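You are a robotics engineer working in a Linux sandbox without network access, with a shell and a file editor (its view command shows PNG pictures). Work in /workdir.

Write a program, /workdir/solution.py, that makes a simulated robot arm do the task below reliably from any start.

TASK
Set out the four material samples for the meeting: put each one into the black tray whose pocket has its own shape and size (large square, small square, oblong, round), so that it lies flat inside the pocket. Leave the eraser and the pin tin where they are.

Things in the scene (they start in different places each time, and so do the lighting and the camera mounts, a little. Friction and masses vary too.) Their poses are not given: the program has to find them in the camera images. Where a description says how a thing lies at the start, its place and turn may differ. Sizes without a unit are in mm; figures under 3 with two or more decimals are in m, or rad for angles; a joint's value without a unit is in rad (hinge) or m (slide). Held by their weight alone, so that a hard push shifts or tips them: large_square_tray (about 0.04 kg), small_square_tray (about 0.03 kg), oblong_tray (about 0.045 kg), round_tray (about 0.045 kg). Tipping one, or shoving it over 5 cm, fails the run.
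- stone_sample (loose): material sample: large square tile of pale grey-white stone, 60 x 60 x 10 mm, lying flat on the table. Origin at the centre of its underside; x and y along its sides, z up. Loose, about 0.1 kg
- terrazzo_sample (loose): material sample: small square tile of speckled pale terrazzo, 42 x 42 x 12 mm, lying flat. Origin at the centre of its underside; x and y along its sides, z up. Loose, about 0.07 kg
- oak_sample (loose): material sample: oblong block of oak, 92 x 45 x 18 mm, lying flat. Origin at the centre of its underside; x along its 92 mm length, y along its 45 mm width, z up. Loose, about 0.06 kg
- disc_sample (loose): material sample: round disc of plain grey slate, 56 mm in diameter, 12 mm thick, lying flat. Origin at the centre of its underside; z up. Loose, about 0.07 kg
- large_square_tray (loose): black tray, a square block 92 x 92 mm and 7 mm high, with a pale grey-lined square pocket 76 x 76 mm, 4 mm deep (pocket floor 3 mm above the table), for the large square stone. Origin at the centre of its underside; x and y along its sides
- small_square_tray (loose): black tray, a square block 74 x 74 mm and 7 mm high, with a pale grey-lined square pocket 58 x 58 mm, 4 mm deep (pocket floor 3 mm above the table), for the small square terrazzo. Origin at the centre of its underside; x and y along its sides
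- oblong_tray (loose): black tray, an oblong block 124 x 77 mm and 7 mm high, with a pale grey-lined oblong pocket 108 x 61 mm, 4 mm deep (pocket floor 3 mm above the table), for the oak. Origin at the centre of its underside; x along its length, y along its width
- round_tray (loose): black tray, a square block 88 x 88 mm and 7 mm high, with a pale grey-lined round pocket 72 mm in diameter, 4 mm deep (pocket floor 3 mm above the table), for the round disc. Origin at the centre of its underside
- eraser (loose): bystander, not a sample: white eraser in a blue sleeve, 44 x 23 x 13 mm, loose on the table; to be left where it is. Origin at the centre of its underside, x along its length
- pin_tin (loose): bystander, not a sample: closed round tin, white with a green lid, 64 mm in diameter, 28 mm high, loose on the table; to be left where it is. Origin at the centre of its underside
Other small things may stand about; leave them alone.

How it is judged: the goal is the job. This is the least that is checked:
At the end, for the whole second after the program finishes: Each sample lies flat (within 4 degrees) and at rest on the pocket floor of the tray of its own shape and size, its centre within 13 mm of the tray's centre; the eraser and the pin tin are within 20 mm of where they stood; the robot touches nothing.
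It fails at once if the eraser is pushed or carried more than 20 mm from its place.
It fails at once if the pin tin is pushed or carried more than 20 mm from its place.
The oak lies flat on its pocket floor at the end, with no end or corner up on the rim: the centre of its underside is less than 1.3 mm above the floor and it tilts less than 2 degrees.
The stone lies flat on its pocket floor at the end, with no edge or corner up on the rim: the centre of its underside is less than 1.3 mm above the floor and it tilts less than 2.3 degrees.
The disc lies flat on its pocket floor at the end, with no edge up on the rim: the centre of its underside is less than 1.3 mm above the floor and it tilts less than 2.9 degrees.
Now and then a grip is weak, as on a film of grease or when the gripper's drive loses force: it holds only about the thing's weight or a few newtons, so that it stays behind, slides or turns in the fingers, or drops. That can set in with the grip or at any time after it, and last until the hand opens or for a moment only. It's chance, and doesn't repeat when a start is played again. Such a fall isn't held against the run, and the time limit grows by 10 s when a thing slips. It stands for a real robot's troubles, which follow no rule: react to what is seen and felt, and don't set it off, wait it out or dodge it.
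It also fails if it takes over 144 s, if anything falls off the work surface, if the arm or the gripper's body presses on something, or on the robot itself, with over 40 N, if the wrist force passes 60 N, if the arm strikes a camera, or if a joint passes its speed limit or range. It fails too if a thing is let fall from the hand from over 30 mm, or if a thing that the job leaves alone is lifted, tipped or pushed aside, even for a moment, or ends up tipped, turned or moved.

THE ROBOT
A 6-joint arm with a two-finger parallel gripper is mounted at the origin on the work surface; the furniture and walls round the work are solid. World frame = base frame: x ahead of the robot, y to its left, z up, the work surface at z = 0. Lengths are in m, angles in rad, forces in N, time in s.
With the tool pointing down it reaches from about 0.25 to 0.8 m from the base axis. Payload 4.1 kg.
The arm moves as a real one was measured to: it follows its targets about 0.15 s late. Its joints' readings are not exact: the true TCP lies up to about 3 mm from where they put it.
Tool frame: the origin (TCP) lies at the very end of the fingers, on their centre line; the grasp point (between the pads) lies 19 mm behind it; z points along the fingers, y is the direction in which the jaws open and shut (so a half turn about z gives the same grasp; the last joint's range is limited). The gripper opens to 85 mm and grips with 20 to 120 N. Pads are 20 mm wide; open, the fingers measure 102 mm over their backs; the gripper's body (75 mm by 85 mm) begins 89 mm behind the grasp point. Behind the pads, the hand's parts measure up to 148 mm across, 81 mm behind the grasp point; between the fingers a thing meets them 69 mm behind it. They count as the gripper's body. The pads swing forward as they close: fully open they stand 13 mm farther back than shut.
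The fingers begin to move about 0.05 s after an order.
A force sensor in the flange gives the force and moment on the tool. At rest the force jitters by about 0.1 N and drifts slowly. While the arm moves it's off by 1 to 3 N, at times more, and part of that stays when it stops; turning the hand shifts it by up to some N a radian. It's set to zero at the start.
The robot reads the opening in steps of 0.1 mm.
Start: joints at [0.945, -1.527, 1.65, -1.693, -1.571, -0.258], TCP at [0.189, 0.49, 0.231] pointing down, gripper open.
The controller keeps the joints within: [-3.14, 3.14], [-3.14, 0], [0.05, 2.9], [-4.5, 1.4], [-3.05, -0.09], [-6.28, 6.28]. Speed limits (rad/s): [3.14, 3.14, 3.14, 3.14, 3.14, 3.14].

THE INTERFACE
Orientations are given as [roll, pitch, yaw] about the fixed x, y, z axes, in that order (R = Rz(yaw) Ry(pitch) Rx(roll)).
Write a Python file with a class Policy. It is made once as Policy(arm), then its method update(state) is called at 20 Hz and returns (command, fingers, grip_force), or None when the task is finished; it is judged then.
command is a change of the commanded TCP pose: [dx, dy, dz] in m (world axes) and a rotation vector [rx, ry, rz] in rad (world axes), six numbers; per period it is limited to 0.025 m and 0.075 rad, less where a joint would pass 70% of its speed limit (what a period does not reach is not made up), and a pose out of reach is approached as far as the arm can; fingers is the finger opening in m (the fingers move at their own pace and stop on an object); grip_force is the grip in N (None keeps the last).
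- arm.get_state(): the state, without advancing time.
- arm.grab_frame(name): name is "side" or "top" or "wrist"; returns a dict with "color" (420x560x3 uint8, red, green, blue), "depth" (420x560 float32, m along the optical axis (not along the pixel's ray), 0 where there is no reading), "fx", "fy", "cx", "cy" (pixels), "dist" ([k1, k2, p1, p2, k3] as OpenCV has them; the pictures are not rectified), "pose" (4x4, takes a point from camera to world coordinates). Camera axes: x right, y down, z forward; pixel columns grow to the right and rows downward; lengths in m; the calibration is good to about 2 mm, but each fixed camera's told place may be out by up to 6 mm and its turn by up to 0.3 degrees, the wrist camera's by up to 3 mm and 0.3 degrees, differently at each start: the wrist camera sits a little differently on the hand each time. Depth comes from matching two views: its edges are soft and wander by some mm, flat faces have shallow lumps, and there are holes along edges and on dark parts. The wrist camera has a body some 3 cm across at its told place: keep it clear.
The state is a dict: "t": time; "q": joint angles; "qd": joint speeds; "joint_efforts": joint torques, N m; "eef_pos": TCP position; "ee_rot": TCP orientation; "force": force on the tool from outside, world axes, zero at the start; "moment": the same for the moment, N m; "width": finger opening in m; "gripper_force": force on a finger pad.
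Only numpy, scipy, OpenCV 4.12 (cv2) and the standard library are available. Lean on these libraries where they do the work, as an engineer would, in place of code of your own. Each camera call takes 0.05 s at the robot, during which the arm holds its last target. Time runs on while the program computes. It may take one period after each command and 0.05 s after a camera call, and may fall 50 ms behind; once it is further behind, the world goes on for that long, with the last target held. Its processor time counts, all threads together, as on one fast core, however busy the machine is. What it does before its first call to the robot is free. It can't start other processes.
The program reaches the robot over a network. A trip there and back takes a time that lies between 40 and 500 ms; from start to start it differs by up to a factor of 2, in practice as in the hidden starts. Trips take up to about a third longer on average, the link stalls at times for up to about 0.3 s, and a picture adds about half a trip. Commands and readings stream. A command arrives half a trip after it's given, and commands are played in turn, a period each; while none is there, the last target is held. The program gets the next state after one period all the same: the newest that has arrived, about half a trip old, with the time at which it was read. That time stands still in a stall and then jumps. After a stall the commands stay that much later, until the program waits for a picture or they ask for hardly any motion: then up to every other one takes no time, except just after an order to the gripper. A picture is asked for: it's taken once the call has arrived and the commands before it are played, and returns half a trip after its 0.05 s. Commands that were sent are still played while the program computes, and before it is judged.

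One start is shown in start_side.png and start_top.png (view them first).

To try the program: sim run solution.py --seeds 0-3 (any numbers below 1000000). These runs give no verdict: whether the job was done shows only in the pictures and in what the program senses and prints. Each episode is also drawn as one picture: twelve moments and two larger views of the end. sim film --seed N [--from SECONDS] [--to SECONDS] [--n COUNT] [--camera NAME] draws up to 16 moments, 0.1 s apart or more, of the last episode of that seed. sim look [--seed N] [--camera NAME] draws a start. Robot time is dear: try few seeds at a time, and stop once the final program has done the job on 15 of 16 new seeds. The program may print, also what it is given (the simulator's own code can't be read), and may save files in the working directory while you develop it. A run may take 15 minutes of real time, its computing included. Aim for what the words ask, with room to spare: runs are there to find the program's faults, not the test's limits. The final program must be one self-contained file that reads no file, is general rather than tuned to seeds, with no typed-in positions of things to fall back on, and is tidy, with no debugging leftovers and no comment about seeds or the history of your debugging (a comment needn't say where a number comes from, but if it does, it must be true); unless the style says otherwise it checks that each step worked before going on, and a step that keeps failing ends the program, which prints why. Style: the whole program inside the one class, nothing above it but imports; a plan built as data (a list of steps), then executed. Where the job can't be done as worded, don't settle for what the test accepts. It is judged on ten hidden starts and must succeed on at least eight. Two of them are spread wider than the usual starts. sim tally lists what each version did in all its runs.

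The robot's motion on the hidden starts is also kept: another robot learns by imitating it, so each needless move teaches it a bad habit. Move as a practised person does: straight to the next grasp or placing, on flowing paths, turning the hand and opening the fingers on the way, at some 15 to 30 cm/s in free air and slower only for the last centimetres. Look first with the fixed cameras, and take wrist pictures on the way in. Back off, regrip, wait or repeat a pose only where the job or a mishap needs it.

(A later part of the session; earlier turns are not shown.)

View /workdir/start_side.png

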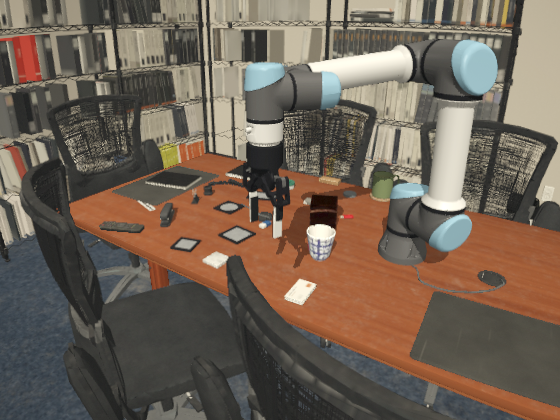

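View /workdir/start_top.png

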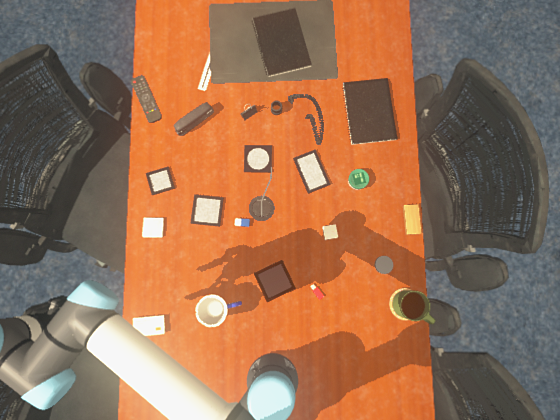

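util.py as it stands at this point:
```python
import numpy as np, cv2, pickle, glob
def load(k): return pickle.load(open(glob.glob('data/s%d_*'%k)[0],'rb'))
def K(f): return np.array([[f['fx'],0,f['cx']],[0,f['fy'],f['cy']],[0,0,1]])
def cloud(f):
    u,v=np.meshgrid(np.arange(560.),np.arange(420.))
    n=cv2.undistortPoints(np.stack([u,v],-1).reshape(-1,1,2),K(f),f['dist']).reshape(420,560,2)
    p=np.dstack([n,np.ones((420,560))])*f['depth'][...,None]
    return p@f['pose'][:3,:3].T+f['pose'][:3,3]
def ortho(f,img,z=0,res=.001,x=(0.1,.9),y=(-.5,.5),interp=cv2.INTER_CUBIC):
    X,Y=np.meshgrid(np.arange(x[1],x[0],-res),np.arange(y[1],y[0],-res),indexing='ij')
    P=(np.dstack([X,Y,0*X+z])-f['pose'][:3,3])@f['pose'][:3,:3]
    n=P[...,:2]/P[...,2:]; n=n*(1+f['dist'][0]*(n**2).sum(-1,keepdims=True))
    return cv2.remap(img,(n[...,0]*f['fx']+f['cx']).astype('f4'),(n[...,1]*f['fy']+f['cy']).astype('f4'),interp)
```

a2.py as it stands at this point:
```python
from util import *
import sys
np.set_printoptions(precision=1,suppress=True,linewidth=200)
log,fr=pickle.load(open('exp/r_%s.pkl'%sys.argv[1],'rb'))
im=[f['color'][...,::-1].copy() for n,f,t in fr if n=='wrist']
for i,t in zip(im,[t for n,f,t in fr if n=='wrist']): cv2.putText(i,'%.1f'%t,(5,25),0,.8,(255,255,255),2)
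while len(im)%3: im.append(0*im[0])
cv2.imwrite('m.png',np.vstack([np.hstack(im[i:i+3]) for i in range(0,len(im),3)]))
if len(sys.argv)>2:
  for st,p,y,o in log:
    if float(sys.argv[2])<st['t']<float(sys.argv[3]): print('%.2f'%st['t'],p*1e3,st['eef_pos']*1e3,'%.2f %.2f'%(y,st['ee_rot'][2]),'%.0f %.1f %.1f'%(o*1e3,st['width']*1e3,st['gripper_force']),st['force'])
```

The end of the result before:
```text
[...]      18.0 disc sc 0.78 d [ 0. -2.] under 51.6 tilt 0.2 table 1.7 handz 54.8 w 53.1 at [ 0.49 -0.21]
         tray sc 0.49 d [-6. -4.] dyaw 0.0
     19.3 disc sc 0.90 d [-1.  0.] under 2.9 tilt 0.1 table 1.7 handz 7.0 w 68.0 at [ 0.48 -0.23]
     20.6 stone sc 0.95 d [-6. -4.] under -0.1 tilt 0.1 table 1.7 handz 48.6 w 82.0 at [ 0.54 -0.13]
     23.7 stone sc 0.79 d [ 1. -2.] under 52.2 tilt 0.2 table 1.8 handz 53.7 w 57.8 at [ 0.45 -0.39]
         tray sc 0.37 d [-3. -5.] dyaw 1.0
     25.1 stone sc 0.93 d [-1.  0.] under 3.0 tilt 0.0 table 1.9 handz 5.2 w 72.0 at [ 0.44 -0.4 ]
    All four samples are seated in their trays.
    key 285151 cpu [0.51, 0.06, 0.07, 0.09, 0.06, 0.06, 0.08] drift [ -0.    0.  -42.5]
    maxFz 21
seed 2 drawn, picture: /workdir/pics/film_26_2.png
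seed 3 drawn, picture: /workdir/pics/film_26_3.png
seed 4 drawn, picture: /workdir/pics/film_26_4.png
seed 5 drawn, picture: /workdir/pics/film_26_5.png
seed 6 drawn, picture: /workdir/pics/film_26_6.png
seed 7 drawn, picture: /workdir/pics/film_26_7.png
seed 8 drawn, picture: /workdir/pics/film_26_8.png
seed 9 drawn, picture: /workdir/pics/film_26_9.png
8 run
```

```bash
cd /workdir; cat > a3.py <<'E'
from util import *
im=[]
for k,idx in ((287549,[0,1]),(286421,[6,7]),(312462,[10,11,12]),(312260,[3]),(313130,[1])):
    log,fr=pickle.load(open('exp/r_%s.pkl'%k,'rb'));w=[f for n,f,t in fr if n=='wrist']
    for i in idx:
        c=w[i]['color'];im.append(c[...,::-1]);print(k,i,[c[v,265].tolist() for v in (200,230,260,280)],c[60,60],c[150,400])
cv2.imwrite('m.png',np.vstack([np.hstack(im[i:i+3]) for i in range(0,9,3)]))
E
python3 a3.py
```

View /workdir/m.png

```text
287549 0 [[229, 166, 97], [202, 142, 84], [199, 141, 83], [192, 133, 77]] [ 83 108 139] [251 137  59]
287549 1 [[224, 159, 89], [195, 137, 81], [186, 132, 76], [177, 95, 50]] [ 81 103 131] [251 136  54]
286421 6 [[252, 199, 108], [168, 114, 65], [210, 141, 79], [214, 144, 81]] [74 80 84] [237 112  45]
286421 7 [[255, 238, 141], [255, 233, 136], [203, 138, 81], [205, 139, 84]] [251 148  75] [ 88  94 101]
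312462 10 [[183, 136, 87], [181, 133, 84], [183, 135, 86], [186, 136, 87]] [138  76  47] [253 156  79]
312462 11 [[171, 125, 79], [171, 125, 79], [171, 125, 79], [168, 125, 79]] [246 133  63] [134  72  43]
312462 12 [[184, 134, 85], [180, 133, 85], [184, 135, 86], [181, 134, 86]] [251 155  86] [145  83  54]
312260 3 [[177, 126, 74], [167, 119, 75], [177, 125, 77], [241, 138, 71]] [250 149  77] [87 89 92]
313130 1 [[191, 136, 85], [191, 135, 82], [222, 159, 93], [188, 131, 79]] [244 128  58] [173  83  43]
```

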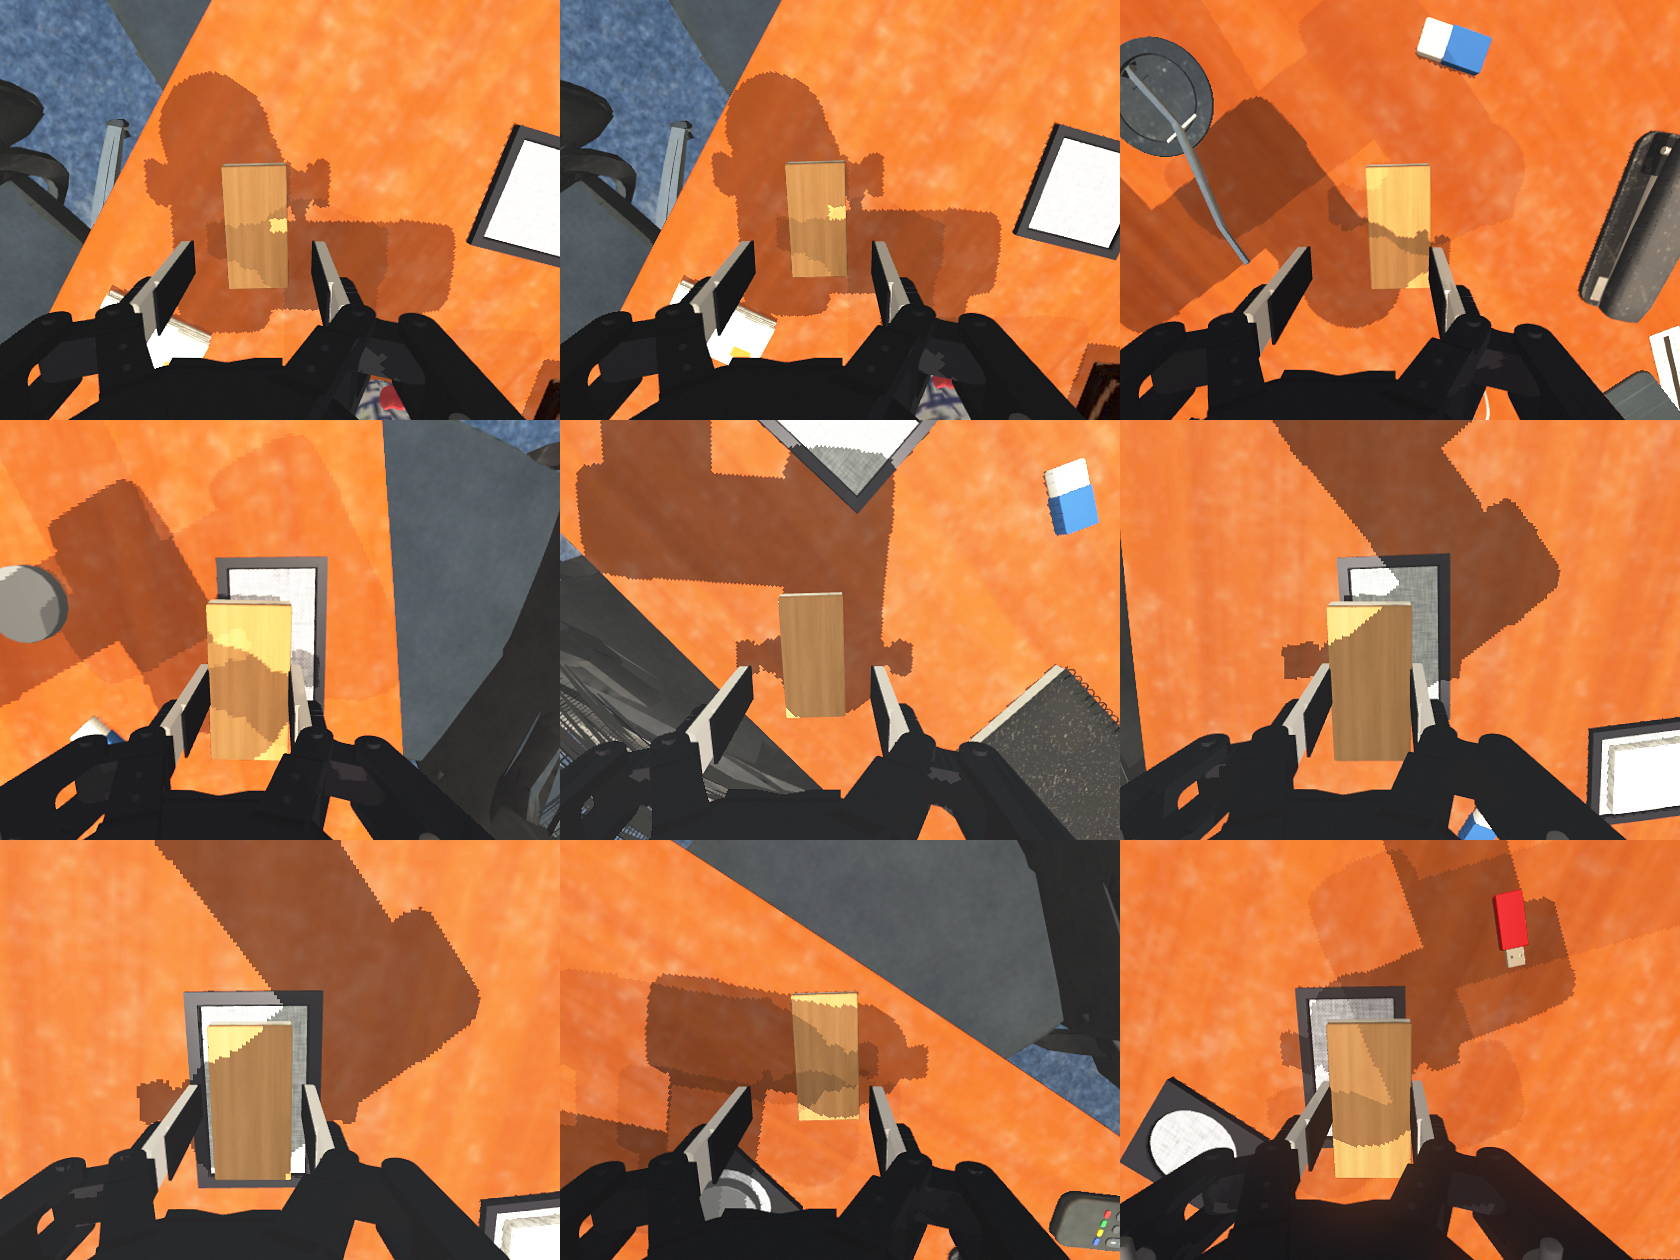

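```bash
cd /workdir; python3 a2.py 312462 2.9 6.6 | cut -c1-110; python3 a2.py 295329 23.8 25.3| cut -c1-110
```

```bash
cd /workdir; mkdir -p looks; time (for s in $(seq 100 147); do f=$(sim look --seed $s --camera top | sed 's/picture: //'); cp $f looks/$s.png; done); ls looks | wc -l
```

```text
2.93 [292.  315.    2.4] [291.9 314.8  13.5] 1.20 1.20 0 77.9 0.0 [-0.1 -0.  -0.6]
2.98 [292.  315.    2.4] [291.9 314.9  10.3] 1.20 1.20 0 77.9 0.0 [-0.  -0.3 -0.5]
3.03 [292.  315.    2.4] [291.9 314.9   7.8] 1.20 1.20 0 77.9 0.0 [-0.1 -0.3 -0.5]
3.08 [292.  315.    2.4] [292.  315.    5.9] 1.20 1.20 0 77.9 0.0 [-0.6 -0.  -0.6]
3.14 [292.  315.    2.4] [292.  315.    4.3] 1.20 1.20 0 75.6 0.0 [-0.2 -0.2 -0.4]
3.18 [292.  315.    2.4] [292.  314.9   3.5] 1.20 1.20 0 69.6 0.0 [ 0.2 -0.2 -0.3]
3.23 [292.  315.    2.4] [291.9 314.9   3. ] 1.20 1.20 0 62.1 0.0 [-0.1 -0.6 -0.3]
3.27 [292.  315.    2.4] [291.9 315.    2.7] 1.20 1.20 0 55.8 2.3 [ 1.6 -1.4  1.8]
3.33 [292.  315.    2.4] [292.5 315.3   3.1] 1.20 1.20 0 53.6 23.5 [-2.6 -2.2 14.5]
3.37 [292. 315.   4.] [292.5 315.3   3.1] 1.20 1.20 0 53.6 23.5 [-3.  -2.4 14.8]
3.42 [292.  315.    6.9] [292.5 315.3   3.1] 1.20 1.20 0 53.6 23.6 [-2.9 -2.3 15. ]
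3.47 [292.  315.   12.4] [292.4 315.2   2.9] 1.20 1.20 0 53.1 27.9 [ 0.2 -0.   2.7]
3.52 [292.  315.   20.1] [292.2 315.1   2.6] 1.20 1.20 0 55.2 6.7 [-0.1 -0.5 -0.8]
3.58 [292.  315.   30.1] [292.  315.    2.5] 1.20 1.20 0 55.2 7.3 [-0.2 -0.4  0.7]
3.62 [292.5 315.1  41.2] [292.  315.    2.5] 1.20 1.20 0 55.2 7.3 [ 0.  -0.1  0. ]
3.67 [295.4 315.9  50. ] [291.9 314.9   2.7] 1.20 1.20 0 55.2 7.1 [-0.3 -0.2 -1. ]
3.73 [300.7 317.3  56.3] [291.9 314.9   4.3] 1.20 1.20 0 54.6 8.3 [ 0.  -0.1 -1.1]
3.74 [308.8 319.4  60.4] [291.8 314.9   4.7] 1.20 1.20 0 54.5 8.5 [ 0.1  0.3 -1. ]
3.79 [319.7 322.3  62.1] [291.8 314.8   7.7] 1.20 1.20 0 53.7 6.7 [ 0.5 -0.6  1.5]
3.87 [327.9 324.5  63.4] [291.9 314.9  16. ] 1.20 1.20 78 37.2 0.0 [-0.5  0.2 -2.1]
3.92 [333.4 325.9  64.3] [292.1 314.9  23.8] 1.20 1.20 78 25.2 0.0 [ 0.2  0.4 -0.8]
3.98 [336.1 326.6  64.7] [293.5 315.4  35.6] 1.20 1.20 78 8.9 0.0 [-0.8 -1.2 -0. ]
4.03 [335.8 326.5  65.7] [296.3 316.3  43.9] 1.20 1.20 78 0.5 0.0 [-1.  -1.1  0.1]
4.08 [334.8 326.3  68.6] [301.  317.6  50.7] 1.20 1.20 78 0.0 0.0 [-1.9 -0.3  0.5]
4.12 [333.1 325.8  73.5] [305.3 318.8  54.2] 1.20 1.20 78 0.0 0.0 [-0.7 -0.7  0.3]
4.14 [330.5 325.2  80.2] [309.  319.7  56.4] 1.20 1.20 78 2.5 0.0 [-0.3 -0.5 -0.5]
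4.24 [326.9 324.2  88.6] [323.3 323.4  61.8] 1.20 1.20 78 17.2 0.0 [ 0.9  0.  -0.4]
4.27 [322.8 323.1  96.5] [326.2 324.1  62.5] 1.20 1.20 78 21.0 0.0 [ 1.3  0.2 -0.5]
4.33 [318.8 322.  102. ] [331.  325.3  63.8] 1.20 1.20 78 29.6 0.0 [ 0.5 -0.3 -1. ]
4.38 [314.8 321.  104.5] [333.  325.8  65.2] 1.20 1.20 78 37.2 0.0 [ 0.3 -0.5 -0.6]
4.42 [310.  319.7 104.6] [333.5 325.9  67.4] 1.20 1.20 78 44.7 0.0 [ 0.2  0.2 -1.1]
4.47 [303.2 317.9 104.6] [332.8 325.7  71. ] 1.20 1.20 78 52.1 0.0 [ 0.4  0.5 -1. ]
4.53 [297.  316.3 104.5] [330.9 325.2  77.3] 1.20 1.20 78 60.9 0.0 [-0.1  0.3 -1.8]
4.58 [293.1 315.2 103. ] [328.3 324.5  84. ] 1.20 1.20 78 68.4 0.0 [0.5 0.  0. ]
4.63 [291.9 314.9 100. ] [325.1 323.7  90.8] 1.20 1.20 78 76.0 0.0 [-0.4  0.4  0. ]
4.68 [291.9 314.9  96. ] [321.6 322.8  96.4] 1.20 1.20 78 77.9 0.0 [ 0.6 -0.2  0.4]
5.07 [291.9 314.9  89.9] [293.  315.2 100.7] 1.20 1.20 78 77.9 0.0 [ 0.9 -0.4 -0.1]
5.12 [291.9 314.9  81.6] [292.5 315.1 100.4] 1.20 1.20 78 77.9 0.0 [ 0.7 -0.3 -0.2]
5.17 [291.9 314.9  71.2] [292.2 315.  100.2] 1.20 1.20 78 77.9 0.0 [ 0.5 -0.  -0.6]
5.22 [291.9 314.9  58.6] [292.  314.9 100.1] 1.20 1.20 78 77.9 0.0 [ 0.3 -0.  -0.3]
5.27 [291.9 314.9  45.7] [292.1 315.   99.7] 1.20 1.20 78 77.9 0.0 [ 0.6 -0.1  0. ]
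5.33 [291.9 314.9  34.9] [292.1 315.   96.9] 1.20 1.20 78 77.9 0.0 [0.4 0.1 0.4]
5.38 [291.9 314.9  26.2] [292.1 315.   94. ] 1.20 1.20 78 77.9 0.0 [ 0.2 -0.4  0.8]
5.42 [291.9 314.9  19.6] [292.3 315.1  89. ] 1.20 1.20 78 77.9 0.0 [-0.2  0.2  1.4]
5.47 [291.9 314.9  14.6] [292.4 315.2  81.7] 1.20 1.20 78 77.9 0.0 [-0.3  0.1  0.5]
5.52 [291.9 314.9  11. ] [292.4 315.2  74.3] 1.20 1.20 78 77.9 0.0 [-0.3  0.1  0.3]
5.56 [291.9 314.9   8.2] [292.4 315.2  66. ] 1.20 1.20 78 77.9 0.0 [ 0.9 -0.3  0.1]
5.59 [291.9 314.9   6.2] [292.5 315.2  58.9] 1.20 1.20 78 77.9 0.0 [ 0.1 -0.1 -0.1]
5.68 [291.9 314.9   4.6] [292.2 315.1  39.9] 1.20 1.20 78 77.9 0.0 [-0.5 -0.1 -0.2]
5.72 [291.9 314.9   3.5] [292.1 315.   32.5] 1.20 1.20 78 77.9 0.0 [-0.5 -0.4  0.6]
5.74 [291.9 314.9   2.6] [292.1 315.   29.9] 1.20 1.20 78 77.9 0.0 [-0.4  0.4 -0.3]
5.79 [291.9 314.9   2.6] [292.  314.9  23. ] 1.20 1.20 0 77.9 0.0 [-0.1 -0.1 -1.1]
5.86 [291.9 314.9   2.6] [291.9 314.9  16. ] 1.20 1.20 0 77.9 0.0 [-0.2 -0.3 -0.8]
5.93 [291.9 314.9   2.6] [291.8 314.8  10.5] 1.20 1.20 0 77.9 0.0 [ 0.1  0.4 -0.2]
5.98 [291.9 314.9   2.6] [291.8 314.9   7.9] 1.20 1.20 0 77.9 0.0 [-0.2  0.2  0.1]
6.04 [291.9 314.9   2.6] [291.9 314.9   5.8] 1.20 1.20 0 77.9 0.0 [-0.4 -0.2  0.1]
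6.09 [291.9 314.9   2.6] [291.9 314.9   4.5] 1.20 1.20 0 76.6 0.0 [-0.1  0.  -0.1]
6.13 [291.9 314.9   2.6] [291.9 314.9   3.7] 1.20 1.20 0 70.9 0.0 [-0.   0.1 -0.2]
6.18 [291.9 314.9   2.6] [291.9 314.9   3.2] 1.20 1.20 0 63.4 0.0 [ 0.2 -0.   0. ]
6.22 [291.9 314.9   2.6] [291.9 314.9   3. ] 1.20 1.20 0 58.3 0.0 [-0.4 -0.1  0.2]
6.28 [291.9 314.9   2.6] [292.3 315.1   3.2] 1.20 1.20 0 53.3 23.5 [-2.5 -2.  13. ]
6.33 [291.9 314.9   4.2] [292.3 315.1   3.2] 1.20 1.20 0 53.3 24.1 [-2.6 -2.2 13.1]
6.38 [291.9 314.9   7. ] [292.3 315.1   3.2] 1.20 1.20 0 53.3 24.1 [-2.7 -2.3 13.7]
6.43 [291.9 314.9  12.6] [292.3 315.2   3.2] 1.20 1.20 0 53.3 24.1 [-2.3 -1.9 13.1]
6.48 [291.9 314.9  20.3] [292.4 315.2   3.2] 1.20 1.20 0 53.3 24.1 [-2.5 -1.8 13.4]
6.52 [291.9 314.9  30.2] [292.4 315.2   3.2] 1.20 1.20 0 53.3 24.1 [-2.6 -2.  13.4]
6.58 [292.4 315.   41.4] [292.4 315.2   3.2] 1.20 1.20 0 53.3 24.1 [-2.2 -1.7 13.1]
23.82 [646.  -70.    5.7] [645.9 -70.   11.8] 1.37 1.37 0 66.9 0.0 [-1.   0.7  0.5]
23.90 [646.  -70.    5.7] [645.9 -70.    8.8] 1.37 1.37 0 66.9 0.0 [-0.8 -0.1  0. ]
23.93 [646.  -70.    5.7] [645.9 -70.    7.9] 1.37 1.37 0 66.9 0.0 [-0.5 -0.  -0.1]
23.98 [646.  -70.    5.7] [645.9 -70.    6.9] 1.37 1.37 0 61.0 0.0 [-0.5  0.3 -0.1]
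24.05 [646.  -70.    5.7] [645.9 -70.    6.2] 1.37 1.37 0 51.1 0.0 [-0.4  0.1  0.3]
24.10 [646.  -70.    5.7] [646. -70.   6.] 1.37 1.37 0 43.8 18.2 [-6.2  2.  26.9]
24.15 [646. -70.   8.] [646.3 -70.1   6.2] 1.37 1.37 0 43.1 27.5 [-1.6  0.6  5.6]
24.16 [646.  -70.   10.3] [646.3 -70.1   6.2] 1.37 1.37 0 43.1 27.6 [-1.3  0.4  6.9]
24.20 [646.  -70.   15.7] [646.3 -70.1   6.2] 1.37 1.37 0 43.1 27.6 [-1.5  0.6  6.3]
24.29 [646.  -70.   23.5] [646.3 -70.1   6.2] 1.37 1.37 0 43.1 27.4 [-0.5  0.2  3.2]
24.34 [646.  -70.   33.4] [646.3 -70.1   6.1] 1.37 1.37 0 43.2 27.1 [-0.1  0.2  3.6]
24.39 [645.9 -69.7  43.4] [646.1 -70.    5.9] 1.37 1.37 0 44.8 3.2 [-0.4 -0.   0.8]
24.43 [644.4 -66.8  51.1] [646.  -70.    5.8] 1.36 1.37 0 44.8 2.1 [-0.8 -0.2 -0. ]
24.48 [641.5 -60.8  57.5] [645.9 -70.    6. ] 1.35 1.37 0 44.9 1.5 [-0.9 -0.2 -0.2]
24.52 [637.  -51.8  62.5] [645.9 -70.    6.9] 1.34 1.37 0 44.9 1.5 [-0.8  0.1 -0.3]
24.59 [631.2 -40.2  66. ] [645.8 -69.9   9.6] 1.33 1.37 0 44.9 1.4 [-0.2  0.  -1. ]
24.65 [625.2 -27.9  68. ] [645.7 -69.9  14.2] 1.30 1.37 0 44.9 1.1 [-0.9  0.6 -1.3]
24.70 [619.  -15.4  69. ] [645.8 -69.9  20.4] 1.28 1.37 0 42.2 0.0 [-1.4 -0.2 -1.3]
24.73 [614.4  -6.1  69.8] [645.8 -69.9  25.5] 1.26 1.37 67 34.3 0.0 [-1.7  0.4 -0.6]
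24.78 [611.4   0.1  70.3] [645.7 -69.5  33.9] 1.25 1.37 67 22.3 0.0 [-1.7 -0.8 -0.1]
24.85 [609.8   3.2  70.6] [644.5 -66.8  44.6] 1.24 1.36 67 6.0 0.0 [-0.5 -0.9 -0.4]
24.90 [610.1   2.6  71.5] [642.3 -62.1  51.6] 1.24 1.35 67 0.3 0.0 [ 0.8 -0.9  0.4]
24.95 [610.9   1.   74.3] [638.8 -55.   57.4] 1.24 1.34 67 0.0 0.0 [ 0.6 -1.2  0.3]
25.00 [612.3  -1.9  78.9] [634.3 -45.7  61.8] 1.24 1.33 67 0.0 0.0 [ 0.4 -1.8  0.2]
25.02 [614.4  -6.   85.2] [631.8 -40.4  63.6] 1.24 1.32 67 0.0 0.0 [ 0.5 -0.8  0.4]
25.07 [617.2 -11.8  92.9] [626.4 -29.4  66.2] 1.24 1.30 67 3.5 0.0 [0.2 1.1 0.5]
25.12 [620.9 -19.3 101. ] [621.3 -19.1  67.9] 1.24 1.28 67 10.9 0.0 [0.5 1.6 1. ]
25.20 [624.5 -26.7 106.4] [615.3  -7.2  69.6] 1.24 1.26 67 22.1 0.0 [-0.5  2.4  0.3]
25.25 [627.9 -33.6 108.1] [612.9  -2.5  70.3] 1.24 1.25 67 29.6 0.0 [-0.8  1.  -0.1]
25.29 [631.8 -41.5 108.1] [611.9  -0.6  71.4] 1.24 1.25 67 35.9 0.0 [-0.5  1.4  0. ]
```

```text
48

real	1m53.098s
user	0m1.554s
sys	0m0.532s
```

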